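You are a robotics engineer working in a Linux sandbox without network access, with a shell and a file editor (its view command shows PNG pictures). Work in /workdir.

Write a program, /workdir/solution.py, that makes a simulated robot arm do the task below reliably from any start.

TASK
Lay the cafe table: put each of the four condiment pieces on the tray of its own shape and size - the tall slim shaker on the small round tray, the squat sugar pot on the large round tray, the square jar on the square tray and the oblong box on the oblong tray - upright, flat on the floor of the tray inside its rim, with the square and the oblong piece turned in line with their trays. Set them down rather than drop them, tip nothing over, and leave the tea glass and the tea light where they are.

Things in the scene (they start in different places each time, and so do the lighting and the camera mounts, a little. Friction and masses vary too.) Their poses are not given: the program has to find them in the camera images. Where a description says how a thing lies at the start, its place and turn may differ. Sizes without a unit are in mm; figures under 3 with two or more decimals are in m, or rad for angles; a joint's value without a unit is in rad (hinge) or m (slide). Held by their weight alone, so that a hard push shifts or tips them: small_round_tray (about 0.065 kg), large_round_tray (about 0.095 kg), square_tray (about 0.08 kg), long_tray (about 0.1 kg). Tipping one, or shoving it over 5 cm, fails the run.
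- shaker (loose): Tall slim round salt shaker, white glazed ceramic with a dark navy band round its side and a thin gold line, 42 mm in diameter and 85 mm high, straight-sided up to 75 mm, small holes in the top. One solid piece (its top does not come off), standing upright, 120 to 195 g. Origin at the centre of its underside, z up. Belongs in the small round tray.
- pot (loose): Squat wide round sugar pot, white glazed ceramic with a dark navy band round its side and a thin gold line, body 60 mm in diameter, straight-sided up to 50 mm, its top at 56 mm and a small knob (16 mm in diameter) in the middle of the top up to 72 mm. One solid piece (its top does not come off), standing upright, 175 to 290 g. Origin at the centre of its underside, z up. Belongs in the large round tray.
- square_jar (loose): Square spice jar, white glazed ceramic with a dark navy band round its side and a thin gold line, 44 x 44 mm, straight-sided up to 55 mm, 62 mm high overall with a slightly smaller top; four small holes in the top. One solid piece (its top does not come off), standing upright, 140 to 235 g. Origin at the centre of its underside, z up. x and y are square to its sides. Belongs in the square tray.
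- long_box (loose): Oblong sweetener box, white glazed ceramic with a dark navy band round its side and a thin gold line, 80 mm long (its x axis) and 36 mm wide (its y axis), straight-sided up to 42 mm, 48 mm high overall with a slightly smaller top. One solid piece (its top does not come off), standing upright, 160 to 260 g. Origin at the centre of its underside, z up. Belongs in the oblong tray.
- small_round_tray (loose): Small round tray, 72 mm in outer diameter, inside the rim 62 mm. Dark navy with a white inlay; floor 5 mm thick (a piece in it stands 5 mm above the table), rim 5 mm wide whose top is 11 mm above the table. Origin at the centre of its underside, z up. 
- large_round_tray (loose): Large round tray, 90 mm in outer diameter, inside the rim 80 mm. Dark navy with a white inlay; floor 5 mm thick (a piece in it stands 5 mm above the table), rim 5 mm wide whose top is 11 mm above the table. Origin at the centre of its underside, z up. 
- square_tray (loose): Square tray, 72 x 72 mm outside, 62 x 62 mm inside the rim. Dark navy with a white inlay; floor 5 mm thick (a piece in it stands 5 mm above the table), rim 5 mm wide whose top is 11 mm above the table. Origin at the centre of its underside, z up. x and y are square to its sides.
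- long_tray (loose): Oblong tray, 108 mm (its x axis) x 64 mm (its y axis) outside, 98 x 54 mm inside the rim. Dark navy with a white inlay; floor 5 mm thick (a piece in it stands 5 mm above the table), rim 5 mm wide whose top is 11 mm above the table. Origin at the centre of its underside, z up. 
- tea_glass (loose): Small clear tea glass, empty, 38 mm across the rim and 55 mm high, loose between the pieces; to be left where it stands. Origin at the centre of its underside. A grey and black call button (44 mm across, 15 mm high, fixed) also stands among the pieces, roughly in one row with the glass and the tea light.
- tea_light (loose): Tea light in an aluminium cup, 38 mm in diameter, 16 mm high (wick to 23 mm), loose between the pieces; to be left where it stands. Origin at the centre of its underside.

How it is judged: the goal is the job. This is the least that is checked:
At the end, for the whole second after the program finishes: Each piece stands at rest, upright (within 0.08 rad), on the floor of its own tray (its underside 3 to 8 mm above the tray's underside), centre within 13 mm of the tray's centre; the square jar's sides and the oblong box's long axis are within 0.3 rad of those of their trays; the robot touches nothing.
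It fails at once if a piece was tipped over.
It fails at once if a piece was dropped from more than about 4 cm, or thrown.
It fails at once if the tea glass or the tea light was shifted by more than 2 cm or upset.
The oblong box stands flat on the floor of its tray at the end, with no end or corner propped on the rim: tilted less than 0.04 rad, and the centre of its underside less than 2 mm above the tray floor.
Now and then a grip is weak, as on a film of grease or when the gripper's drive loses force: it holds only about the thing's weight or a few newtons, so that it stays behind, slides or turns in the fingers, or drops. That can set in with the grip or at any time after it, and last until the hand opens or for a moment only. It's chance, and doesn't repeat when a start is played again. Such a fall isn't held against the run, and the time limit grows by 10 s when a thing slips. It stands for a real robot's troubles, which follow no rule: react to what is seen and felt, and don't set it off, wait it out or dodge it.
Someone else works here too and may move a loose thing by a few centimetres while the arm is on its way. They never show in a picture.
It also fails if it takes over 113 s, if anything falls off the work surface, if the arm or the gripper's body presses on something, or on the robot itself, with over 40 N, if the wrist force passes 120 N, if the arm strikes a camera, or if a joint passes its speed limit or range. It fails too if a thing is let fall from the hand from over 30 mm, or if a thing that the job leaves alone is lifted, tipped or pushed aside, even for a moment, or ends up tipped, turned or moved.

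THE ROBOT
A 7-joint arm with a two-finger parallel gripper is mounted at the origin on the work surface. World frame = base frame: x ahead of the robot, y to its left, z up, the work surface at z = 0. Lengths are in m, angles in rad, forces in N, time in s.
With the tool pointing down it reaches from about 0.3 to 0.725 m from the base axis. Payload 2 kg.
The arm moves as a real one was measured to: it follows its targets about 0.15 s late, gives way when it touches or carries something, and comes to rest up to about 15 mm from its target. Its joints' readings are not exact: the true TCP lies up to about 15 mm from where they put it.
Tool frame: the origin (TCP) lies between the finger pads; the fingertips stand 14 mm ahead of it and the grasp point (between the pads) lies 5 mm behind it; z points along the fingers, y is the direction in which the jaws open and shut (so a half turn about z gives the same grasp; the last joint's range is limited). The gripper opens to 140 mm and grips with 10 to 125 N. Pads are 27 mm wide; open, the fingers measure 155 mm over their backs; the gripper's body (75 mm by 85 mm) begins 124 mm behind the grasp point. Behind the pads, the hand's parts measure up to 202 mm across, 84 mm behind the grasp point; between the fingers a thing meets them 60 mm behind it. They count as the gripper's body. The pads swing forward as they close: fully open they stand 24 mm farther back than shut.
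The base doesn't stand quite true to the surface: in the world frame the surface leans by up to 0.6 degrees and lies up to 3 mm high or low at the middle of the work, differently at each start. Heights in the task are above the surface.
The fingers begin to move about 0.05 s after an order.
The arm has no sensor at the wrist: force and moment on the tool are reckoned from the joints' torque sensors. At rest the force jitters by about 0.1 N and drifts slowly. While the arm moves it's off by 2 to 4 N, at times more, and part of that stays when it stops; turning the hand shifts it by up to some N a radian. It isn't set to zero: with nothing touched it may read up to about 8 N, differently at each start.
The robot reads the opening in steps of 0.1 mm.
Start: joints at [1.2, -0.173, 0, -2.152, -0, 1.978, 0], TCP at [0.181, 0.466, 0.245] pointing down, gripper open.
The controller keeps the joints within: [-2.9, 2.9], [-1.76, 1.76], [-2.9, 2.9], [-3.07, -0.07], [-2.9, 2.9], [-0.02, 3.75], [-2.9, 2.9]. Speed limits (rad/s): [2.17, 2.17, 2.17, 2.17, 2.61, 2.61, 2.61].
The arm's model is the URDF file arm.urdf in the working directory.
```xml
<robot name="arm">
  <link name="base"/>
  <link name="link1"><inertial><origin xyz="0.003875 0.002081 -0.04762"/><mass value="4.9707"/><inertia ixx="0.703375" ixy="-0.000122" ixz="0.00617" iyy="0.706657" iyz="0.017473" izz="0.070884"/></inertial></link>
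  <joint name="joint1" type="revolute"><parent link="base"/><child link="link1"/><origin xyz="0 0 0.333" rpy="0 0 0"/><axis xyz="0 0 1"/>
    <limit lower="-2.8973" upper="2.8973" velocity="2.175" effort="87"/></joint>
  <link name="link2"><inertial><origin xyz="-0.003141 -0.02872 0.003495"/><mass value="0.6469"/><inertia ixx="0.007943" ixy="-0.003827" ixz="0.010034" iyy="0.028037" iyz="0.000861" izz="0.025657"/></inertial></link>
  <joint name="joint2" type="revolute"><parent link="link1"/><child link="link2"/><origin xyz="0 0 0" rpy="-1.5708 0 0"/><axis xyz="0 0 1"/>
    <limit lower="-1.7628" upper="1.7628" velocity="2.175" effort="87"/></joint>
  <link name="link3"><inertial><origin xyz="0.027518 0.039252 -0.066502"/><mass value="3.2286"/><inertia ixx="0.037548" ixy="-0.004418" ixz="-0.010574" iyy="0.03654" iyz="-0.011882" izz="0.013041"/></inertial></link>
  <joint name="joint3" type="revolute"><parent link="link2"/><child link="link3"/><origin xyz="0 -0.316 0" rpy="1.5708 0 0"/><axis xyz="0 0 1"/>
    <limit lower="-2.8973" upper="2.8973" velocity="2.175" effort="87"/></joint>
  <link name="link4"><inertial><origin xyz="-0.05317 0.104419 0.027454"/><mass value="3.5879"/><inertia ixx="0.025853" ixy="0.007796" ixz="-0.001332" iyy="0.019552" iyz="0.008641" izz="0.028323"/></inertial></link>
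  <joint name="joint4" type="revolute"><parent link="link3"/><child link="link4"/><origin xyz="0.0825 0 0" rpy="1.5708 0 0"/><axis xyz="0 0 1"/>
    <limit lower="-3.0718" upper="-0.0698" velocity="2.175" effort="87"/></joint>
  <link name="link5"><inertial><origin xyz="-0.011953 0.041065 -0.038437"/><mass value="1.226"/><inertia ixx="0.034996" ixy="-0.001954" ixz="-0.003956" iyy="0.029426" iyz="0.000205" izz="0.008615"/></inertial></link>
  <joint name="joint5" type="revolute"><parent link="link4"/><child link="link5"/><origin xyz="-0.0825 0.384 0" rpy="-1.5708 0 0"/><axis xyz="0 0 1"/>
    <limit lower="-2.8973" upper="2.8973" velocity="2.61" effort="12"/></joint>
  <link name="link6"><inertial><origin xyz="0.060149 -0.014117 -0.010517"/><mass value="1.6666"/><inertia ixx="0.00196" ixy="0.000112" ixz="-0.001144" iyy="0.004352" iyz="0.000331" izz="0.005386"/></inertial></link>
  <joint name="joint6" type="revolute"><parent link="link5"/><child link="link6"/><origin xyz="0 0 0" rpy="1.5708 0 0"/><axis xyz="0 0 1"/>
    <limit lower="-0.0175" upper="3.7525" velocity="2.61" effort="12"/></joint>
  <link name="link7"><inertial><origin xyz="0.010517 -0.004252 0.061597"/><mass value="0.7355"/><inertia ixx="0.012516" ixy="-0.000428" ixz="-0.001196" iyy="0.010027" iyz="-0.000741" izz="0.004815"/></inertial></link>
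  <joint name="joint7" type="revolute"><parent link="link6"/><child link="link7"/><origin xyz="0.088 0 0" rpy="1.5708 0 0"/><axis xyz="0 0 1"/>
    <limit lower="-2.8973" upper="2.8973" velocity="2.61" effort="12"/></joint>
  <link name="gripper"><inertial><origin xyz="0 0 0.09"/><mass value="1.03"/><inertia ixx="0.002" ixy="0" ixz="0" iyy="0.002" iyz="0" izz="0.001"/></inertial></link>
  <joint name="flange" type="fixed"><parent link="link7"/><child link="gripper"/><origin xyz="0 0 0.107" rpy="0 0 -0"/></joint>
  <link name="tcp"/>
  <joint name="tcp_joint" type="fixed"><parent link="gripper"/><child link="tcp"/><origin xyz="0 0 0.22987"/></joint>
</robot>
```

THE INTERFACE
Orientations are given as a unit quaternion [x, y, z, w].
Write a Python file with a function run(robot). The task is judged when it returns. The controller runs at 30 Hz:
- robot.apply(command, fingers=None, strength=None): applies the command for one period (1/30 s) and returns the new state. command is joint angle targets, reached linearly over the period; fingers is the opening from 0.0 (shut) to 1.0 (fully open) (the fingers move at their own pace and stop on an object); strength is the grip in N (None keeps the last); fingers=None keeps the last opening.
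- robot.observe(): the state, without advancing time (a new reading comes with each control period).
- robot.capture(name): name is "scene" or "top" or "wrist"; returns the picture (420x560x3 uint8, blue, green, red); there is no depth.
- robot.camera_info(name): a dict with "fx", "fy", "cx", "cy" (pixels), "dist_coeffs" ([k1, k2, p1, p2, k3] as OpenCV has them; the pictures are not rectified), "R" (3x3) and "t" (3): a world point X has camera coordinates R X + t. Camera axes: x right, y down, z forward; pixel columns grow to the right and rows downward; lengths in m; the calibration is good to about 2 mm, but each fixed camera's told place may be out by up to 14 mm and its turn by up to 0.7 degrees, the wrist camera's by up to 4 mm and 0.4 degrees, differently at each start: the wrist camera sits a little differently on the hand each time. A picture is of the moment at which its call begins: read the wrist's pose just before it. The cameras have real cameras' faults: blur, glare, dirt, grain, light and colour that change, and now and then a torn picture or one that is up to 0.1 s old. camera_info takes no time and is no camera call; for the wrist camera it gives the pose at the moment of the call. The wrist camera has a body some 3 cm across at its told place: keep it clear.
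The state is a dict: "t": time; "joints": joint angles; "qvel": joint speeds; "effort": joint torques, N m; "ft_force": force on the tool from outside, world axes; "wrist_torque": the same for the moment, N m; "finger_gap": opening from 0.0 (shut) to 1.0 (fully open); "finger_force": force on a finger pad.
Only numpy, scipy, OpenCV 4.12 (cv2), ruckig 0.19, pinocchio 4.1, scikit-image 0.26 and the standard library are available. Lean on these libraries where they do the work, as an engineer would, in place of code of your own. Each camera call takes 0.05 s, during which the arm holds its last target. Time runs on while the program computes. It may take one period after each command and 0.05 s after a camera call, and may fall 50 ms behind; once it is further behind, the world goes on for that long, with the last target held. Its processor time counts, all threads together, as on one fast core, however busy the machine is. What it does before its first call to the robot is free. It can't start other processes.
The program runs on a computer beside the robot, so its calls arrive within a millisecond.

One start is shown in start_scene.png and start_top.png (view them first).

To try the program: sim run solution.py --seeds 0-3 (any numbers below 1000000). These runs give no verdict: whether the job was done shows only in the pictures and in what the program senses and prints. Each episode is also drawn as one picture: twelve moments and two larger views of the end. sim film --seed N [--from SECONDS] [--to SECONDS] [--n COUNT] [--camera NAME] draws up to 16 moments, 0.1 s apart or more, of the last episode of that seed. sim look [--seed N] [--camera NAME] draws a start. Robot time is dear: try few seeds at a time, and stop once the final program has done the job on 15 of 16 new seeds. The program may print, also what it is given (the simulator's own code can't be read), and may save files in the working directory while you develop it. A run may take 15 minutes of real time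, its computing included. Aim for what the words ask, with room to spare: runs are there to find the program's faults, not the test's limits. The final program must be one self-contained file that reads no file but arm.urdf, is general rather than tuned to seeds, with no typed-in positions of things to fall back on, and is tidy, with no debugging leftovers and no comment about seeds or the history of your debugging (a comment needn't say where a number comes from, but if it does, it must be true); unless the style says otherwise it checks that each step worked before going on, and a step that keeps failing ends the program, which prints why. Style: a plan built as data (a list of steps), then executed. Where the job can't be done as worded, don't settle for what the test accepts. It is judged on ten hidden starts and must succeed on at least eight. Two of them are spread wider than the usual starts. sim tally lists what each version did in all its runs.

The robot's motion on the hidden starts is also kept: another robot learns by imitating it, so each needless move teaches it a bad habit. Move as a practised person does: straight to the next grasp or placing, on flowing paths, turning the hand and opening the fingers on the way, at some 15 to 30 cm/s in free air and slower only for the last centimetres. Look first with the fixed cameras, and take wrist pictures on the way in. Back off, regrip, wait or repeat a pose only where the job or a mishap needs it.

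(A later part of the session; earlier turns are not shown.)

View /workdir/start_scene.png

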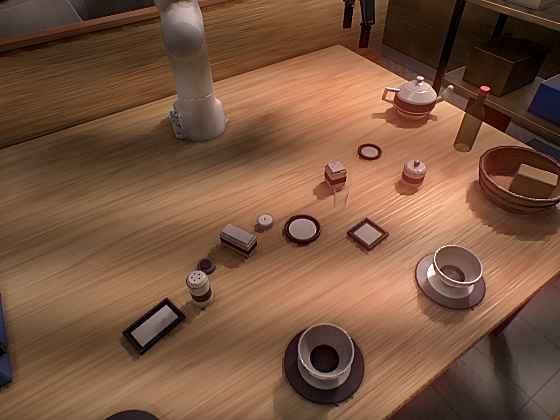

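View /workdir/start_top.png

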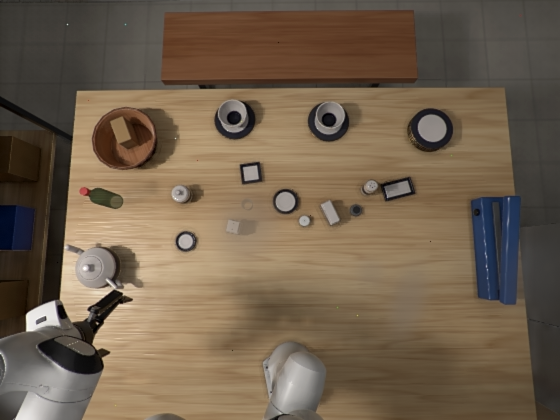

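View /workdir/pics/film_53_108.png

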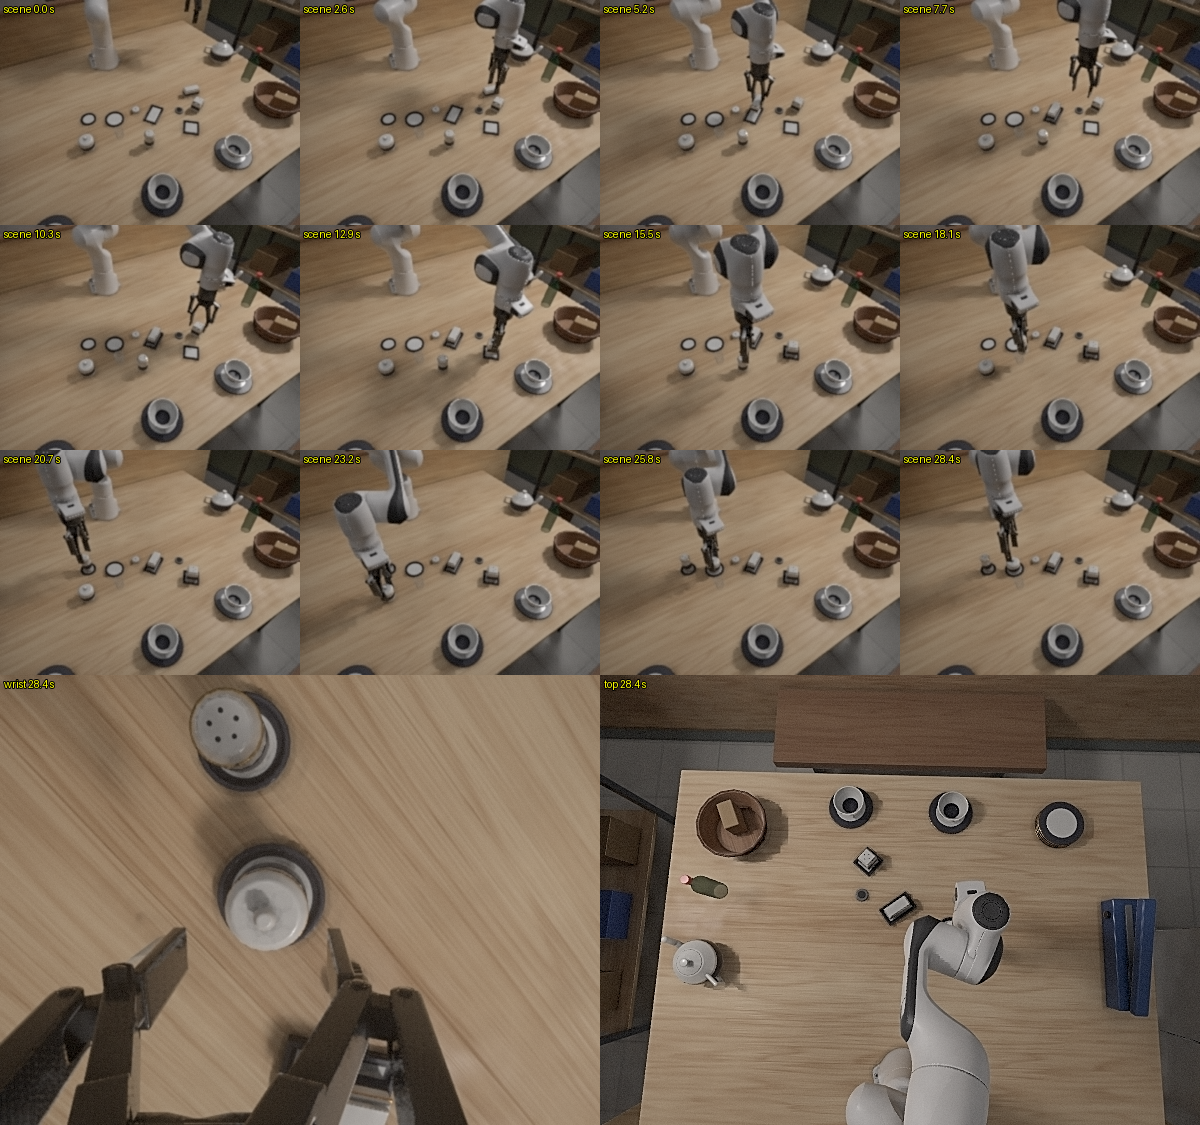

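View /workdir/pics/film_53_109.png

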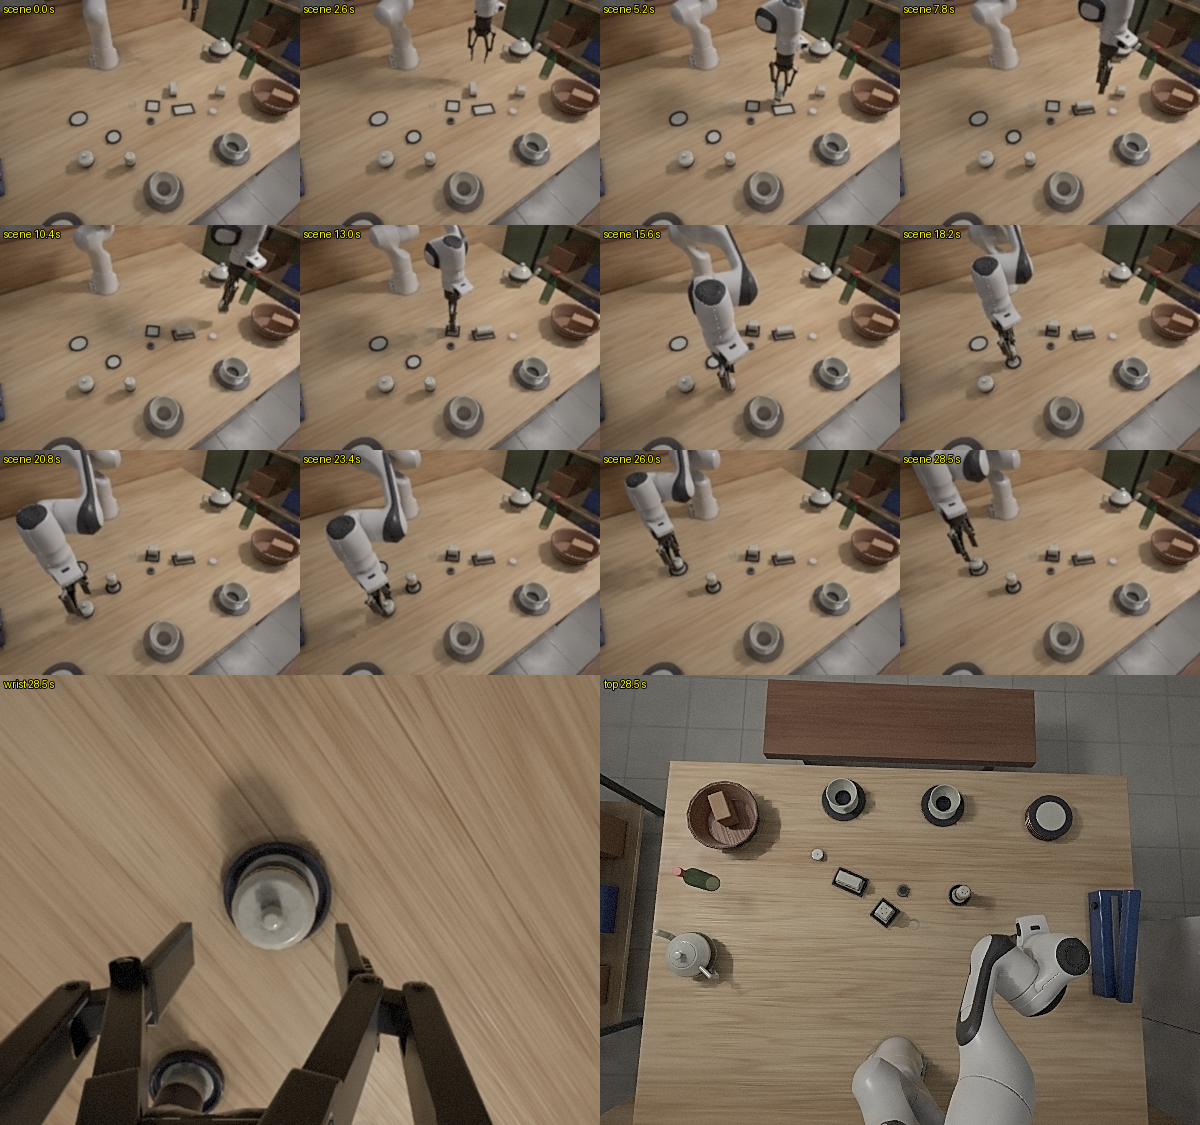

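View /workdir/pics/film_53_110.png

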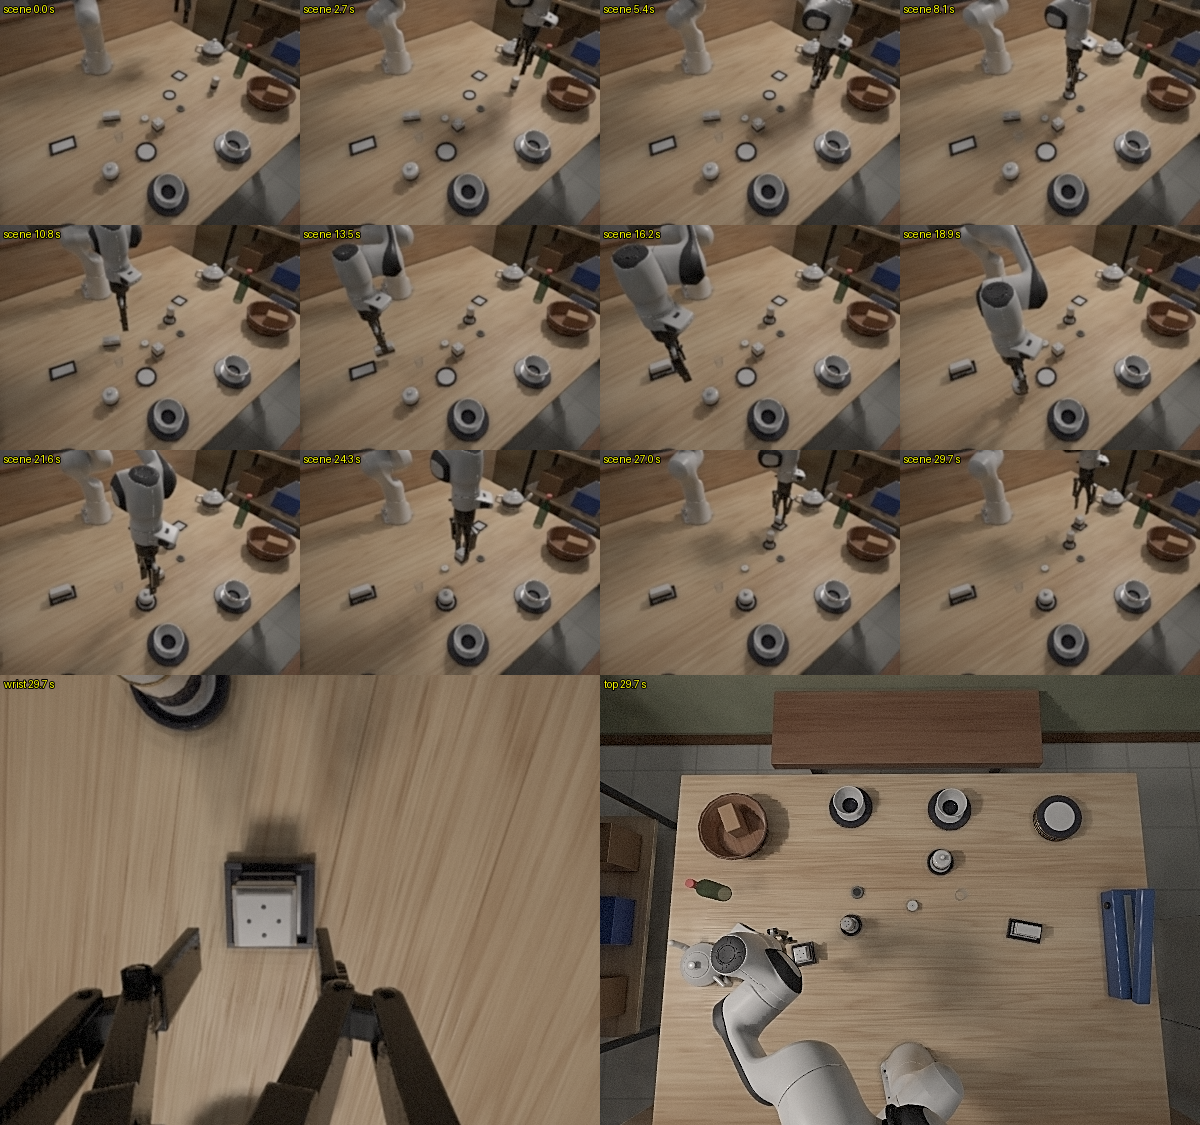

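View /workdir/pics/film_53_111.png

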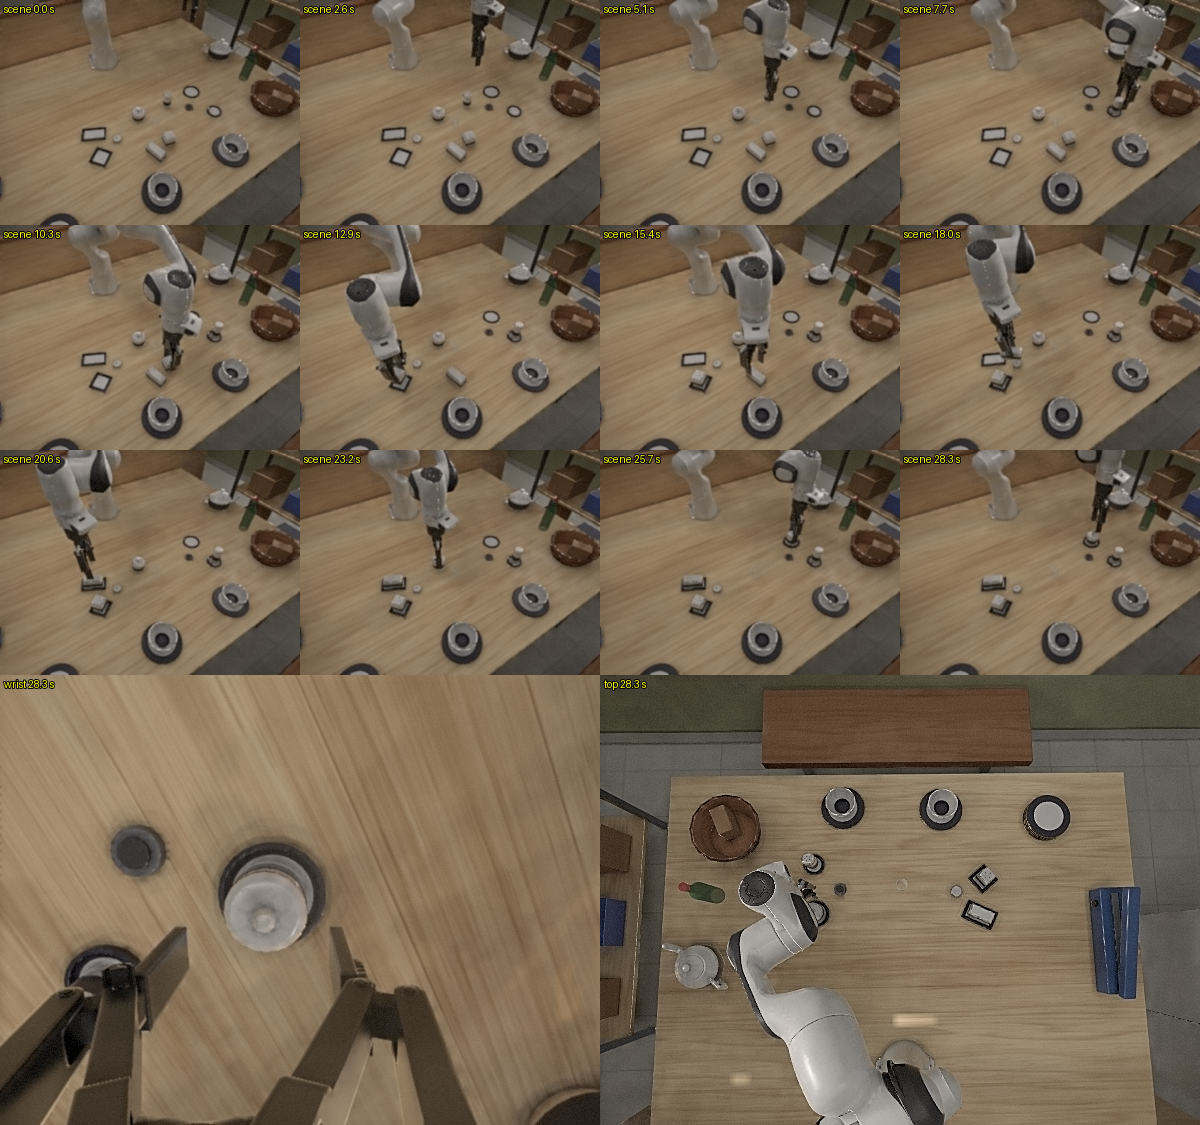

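```bash
cd /workdir && sim run solution.py --seeds 112-115; sim tally
```

```text
seed 112: ran (27.97 s, 0.98 s of it while the program computed)
  peaks (forces smoothed over 0.04 s; joint_speed as a share of its limit): {'wrist_N': 8.86, 'joint_speed': 0.55}
  printed:
    The table is laid after 26.5 s
seed 113: ran (34.63 s, 1.15 s of it while the program computed)
  peaks (forces smoothed over 0.04 s; joint_speed as a share of its limit): {'wrist_N': 12.74, 'joint_speed': 0.53}
  printed:
    4.4 s, pick: the grip on the square_jar is weak
    6.6 s, pick: the grip on the square_jar is weak
    8.9 s, place: the square_jar is slipping
    16.7 s, pick: the grip on the pot is weak
    The table is laid after 33.1 s
seed 114: ran (28.72 s, 1.18 s of it while the program computed)
  peaks (forces smoothed over 0.04 s; joint_speed as a share of its limit): {'wrist_N': 7.99, 'joint_speed': 0.66}
  printed:
    The table is laid after 27.2 s
seed 115: ran (28.94 s, 0.76 s of it while the program computed)
  peaks (forces smoothed over 0.04 s; joint_speed as a share of its limit): {'wrist_N': 8.68, 'joint_speed': 0.71}
  printed:
    The table is laid after 27.5 s
seed 112 drawn, picture: /workdir/pics/film_57_112.png
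seed 113 drawn, picture: /workdir/pics/film_57_113.png
seed 114 drawn, picture: /workdir/pics/film_57_114.png
seed 115 drawn, picture: /workdir/pics/film_57_115.png
4 run
version 1, dev/probe0.py: 2 runs, on seeds 0-1; peak wrist force 0 N, highest fall 0 mm, largest shift of a thing to be left alone 0 mm
version 2, dev/probe1.py: 1 runs, on seeds 0; peak wrist force 2 N, highest fall 0 mm, largest shift of a thing to be left alone 0 mm
version 3, dev/probe0.py: 16 runs, on seeds 0-15; peak wrist force 0 N, highest fall 0 mm, largest shift of a thing to be left alone 0 mm
version 4, trial.py: 1 runs, on seeds 0; peak wrist force 32 N, highest fall 2 mm, largest shift of a thing to be left alone 0 mm
version 5, trial.py: 1 runs, on seeds 0; peak wrist force 8 N, highest fall 0 mm, largest shift of a thing to be left alone 0 mm
version 6, trial.py: 4 runs, on seeds 0-3; peak wrist force 9 N, highest fall 0 mm, largest shift of a thing to be left alone 0 mm
version 7, trial.py: 4 runs, on seeds 4-7; peak wrist force 16 N, highest fall 1 mm, largest shift of a thing to be left alone 0 mm
version 8, trial.py: 4 runs, on seeds 8-11; peak wrist force 10 N, highest fall 0 mm, largest shift of a thing to be left alone 0 mm
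version 9, trial.py: 4 runs, on seeds 12-15; peak wrist force 11 N, highest fall 83 mm, largest shift of a thing to be left alone 19 mm
version 10, trial.py: 4 runs, on seeds 16-19; peak wrist force 10 N, highest fall 0 mm, largest shift of a thing to be left alone 0 mm
version 11, solution.py as it stands: 16 runs, on seeds 100-115; peak wrist force 13 N, highest fall 0 mm, largest shift of a thing to be left alone 0 mm
```

View /workdir/pics/film_57_112.png

View /workdir/pics/film_57_113.png

View /workdir/pics/film_57_114.png

View /workdir/pics/film_57_115.png

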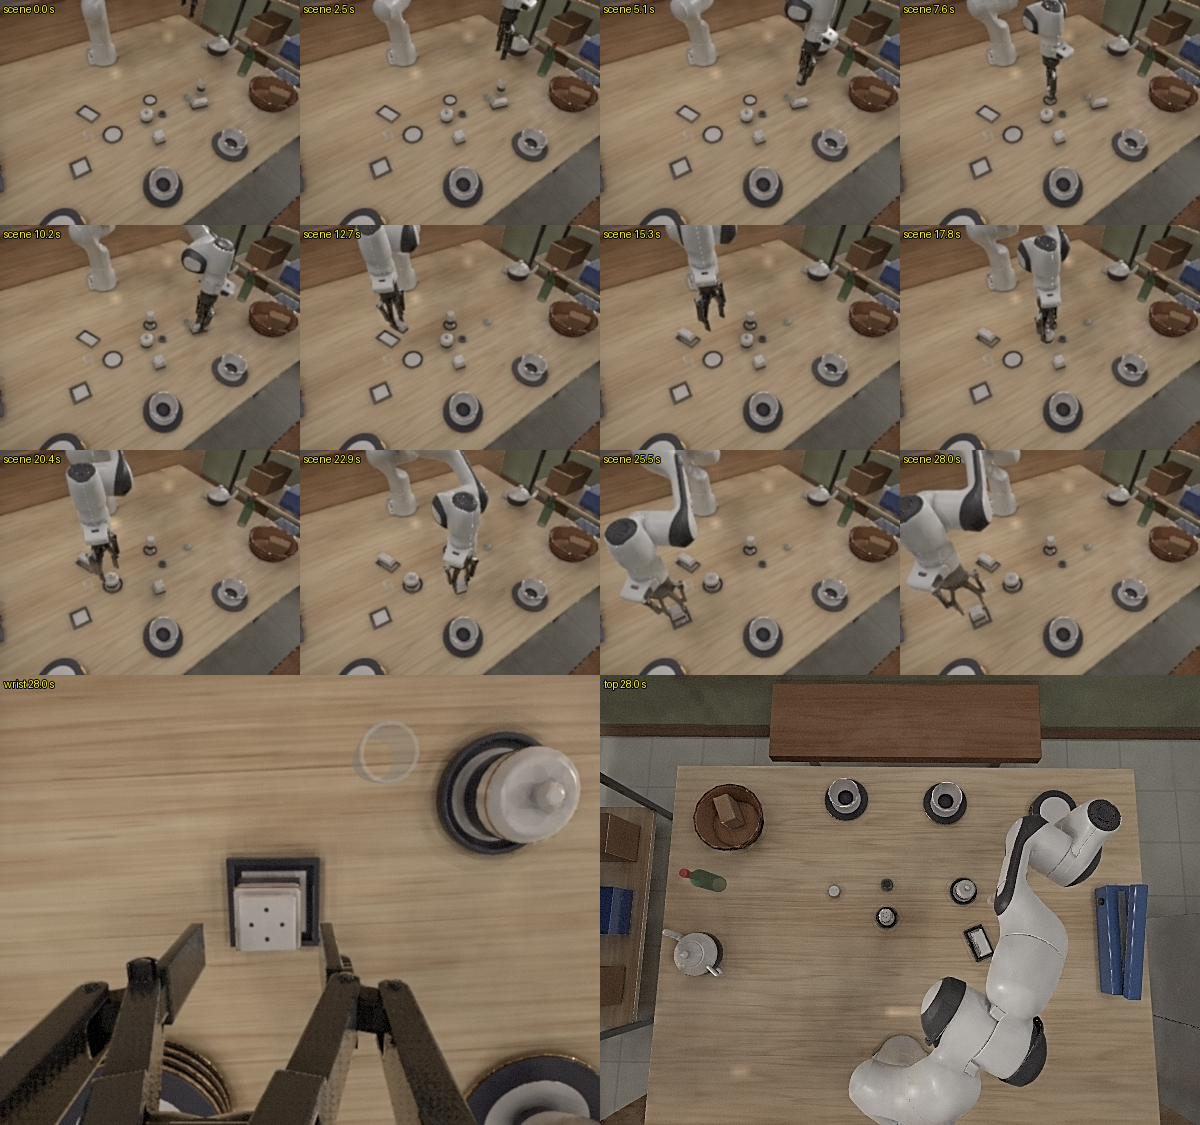

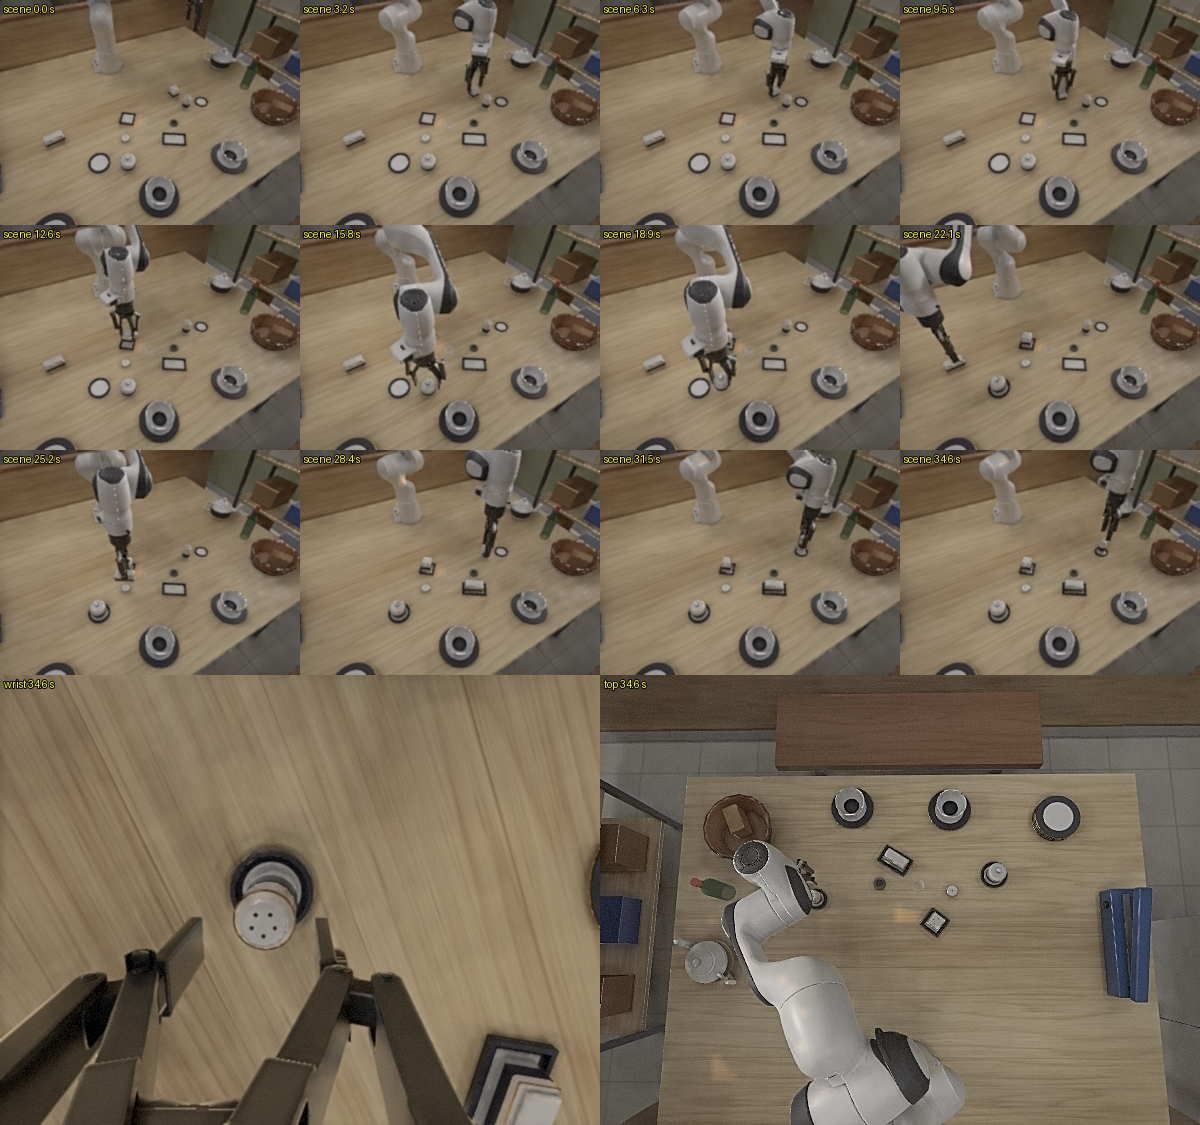

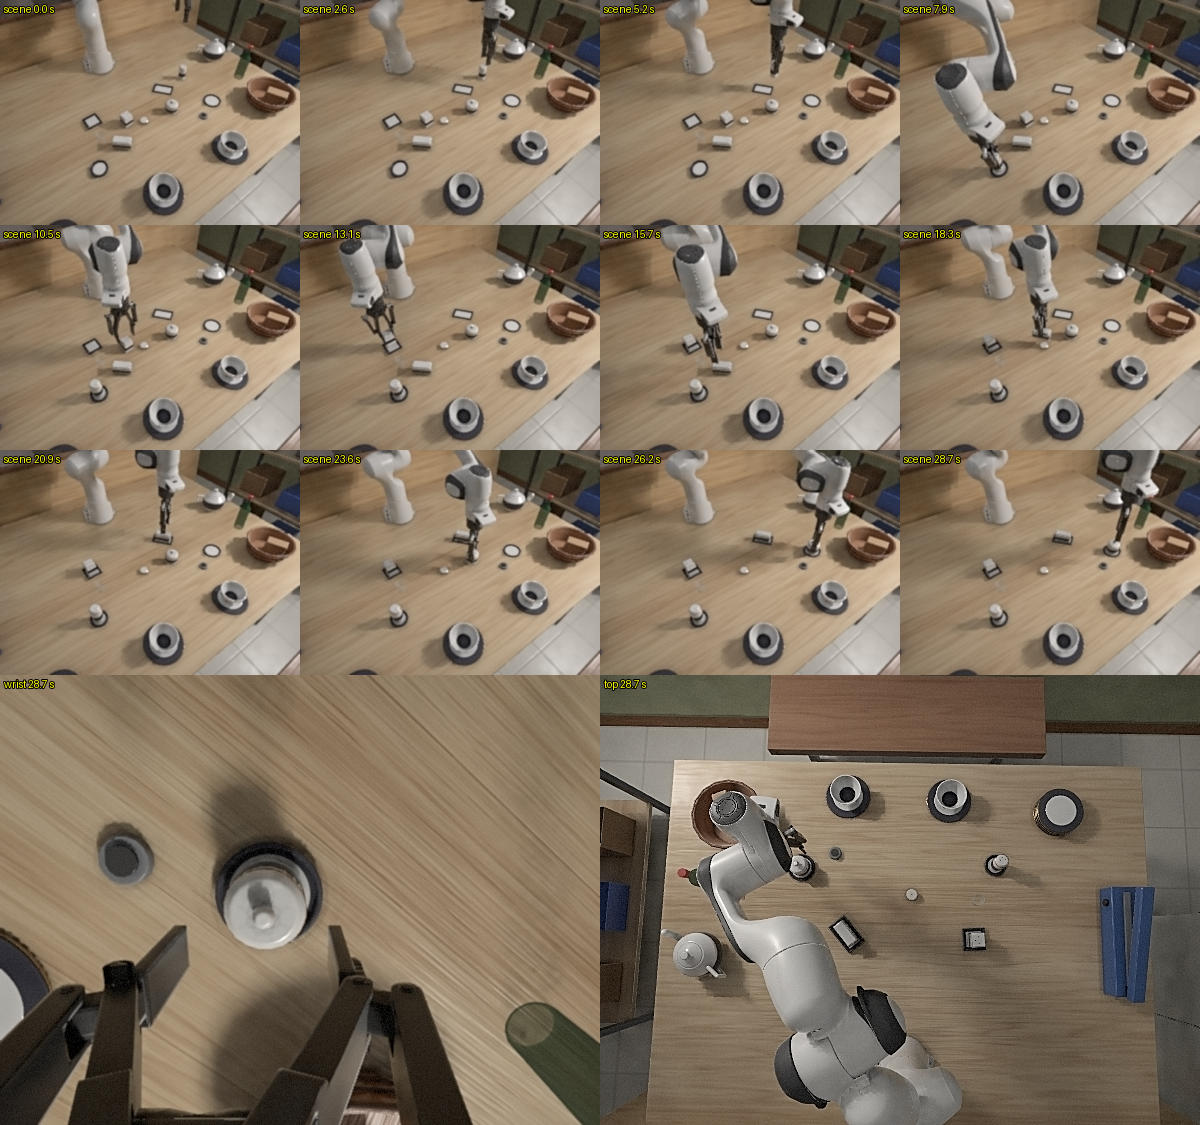

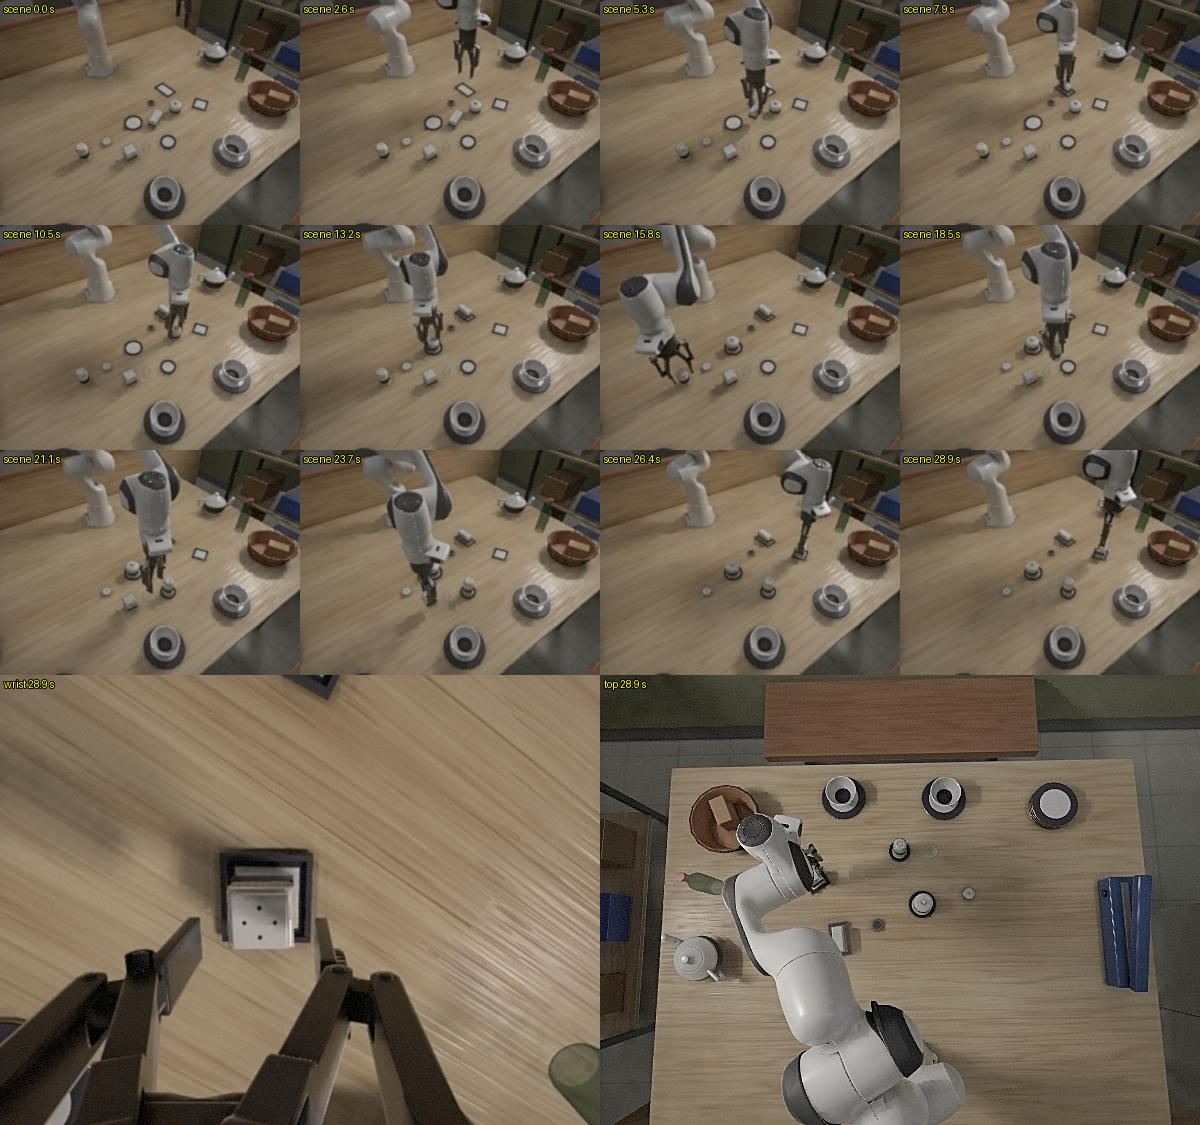

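```bash
cd /workdir && sim film --seed 113 --from 3.9 --to 9.3 --n 16 --camera wrist
```

```text
picture: /workdir/pics/part_1_113.png
```

View /workdir/pics/part_1_113.png

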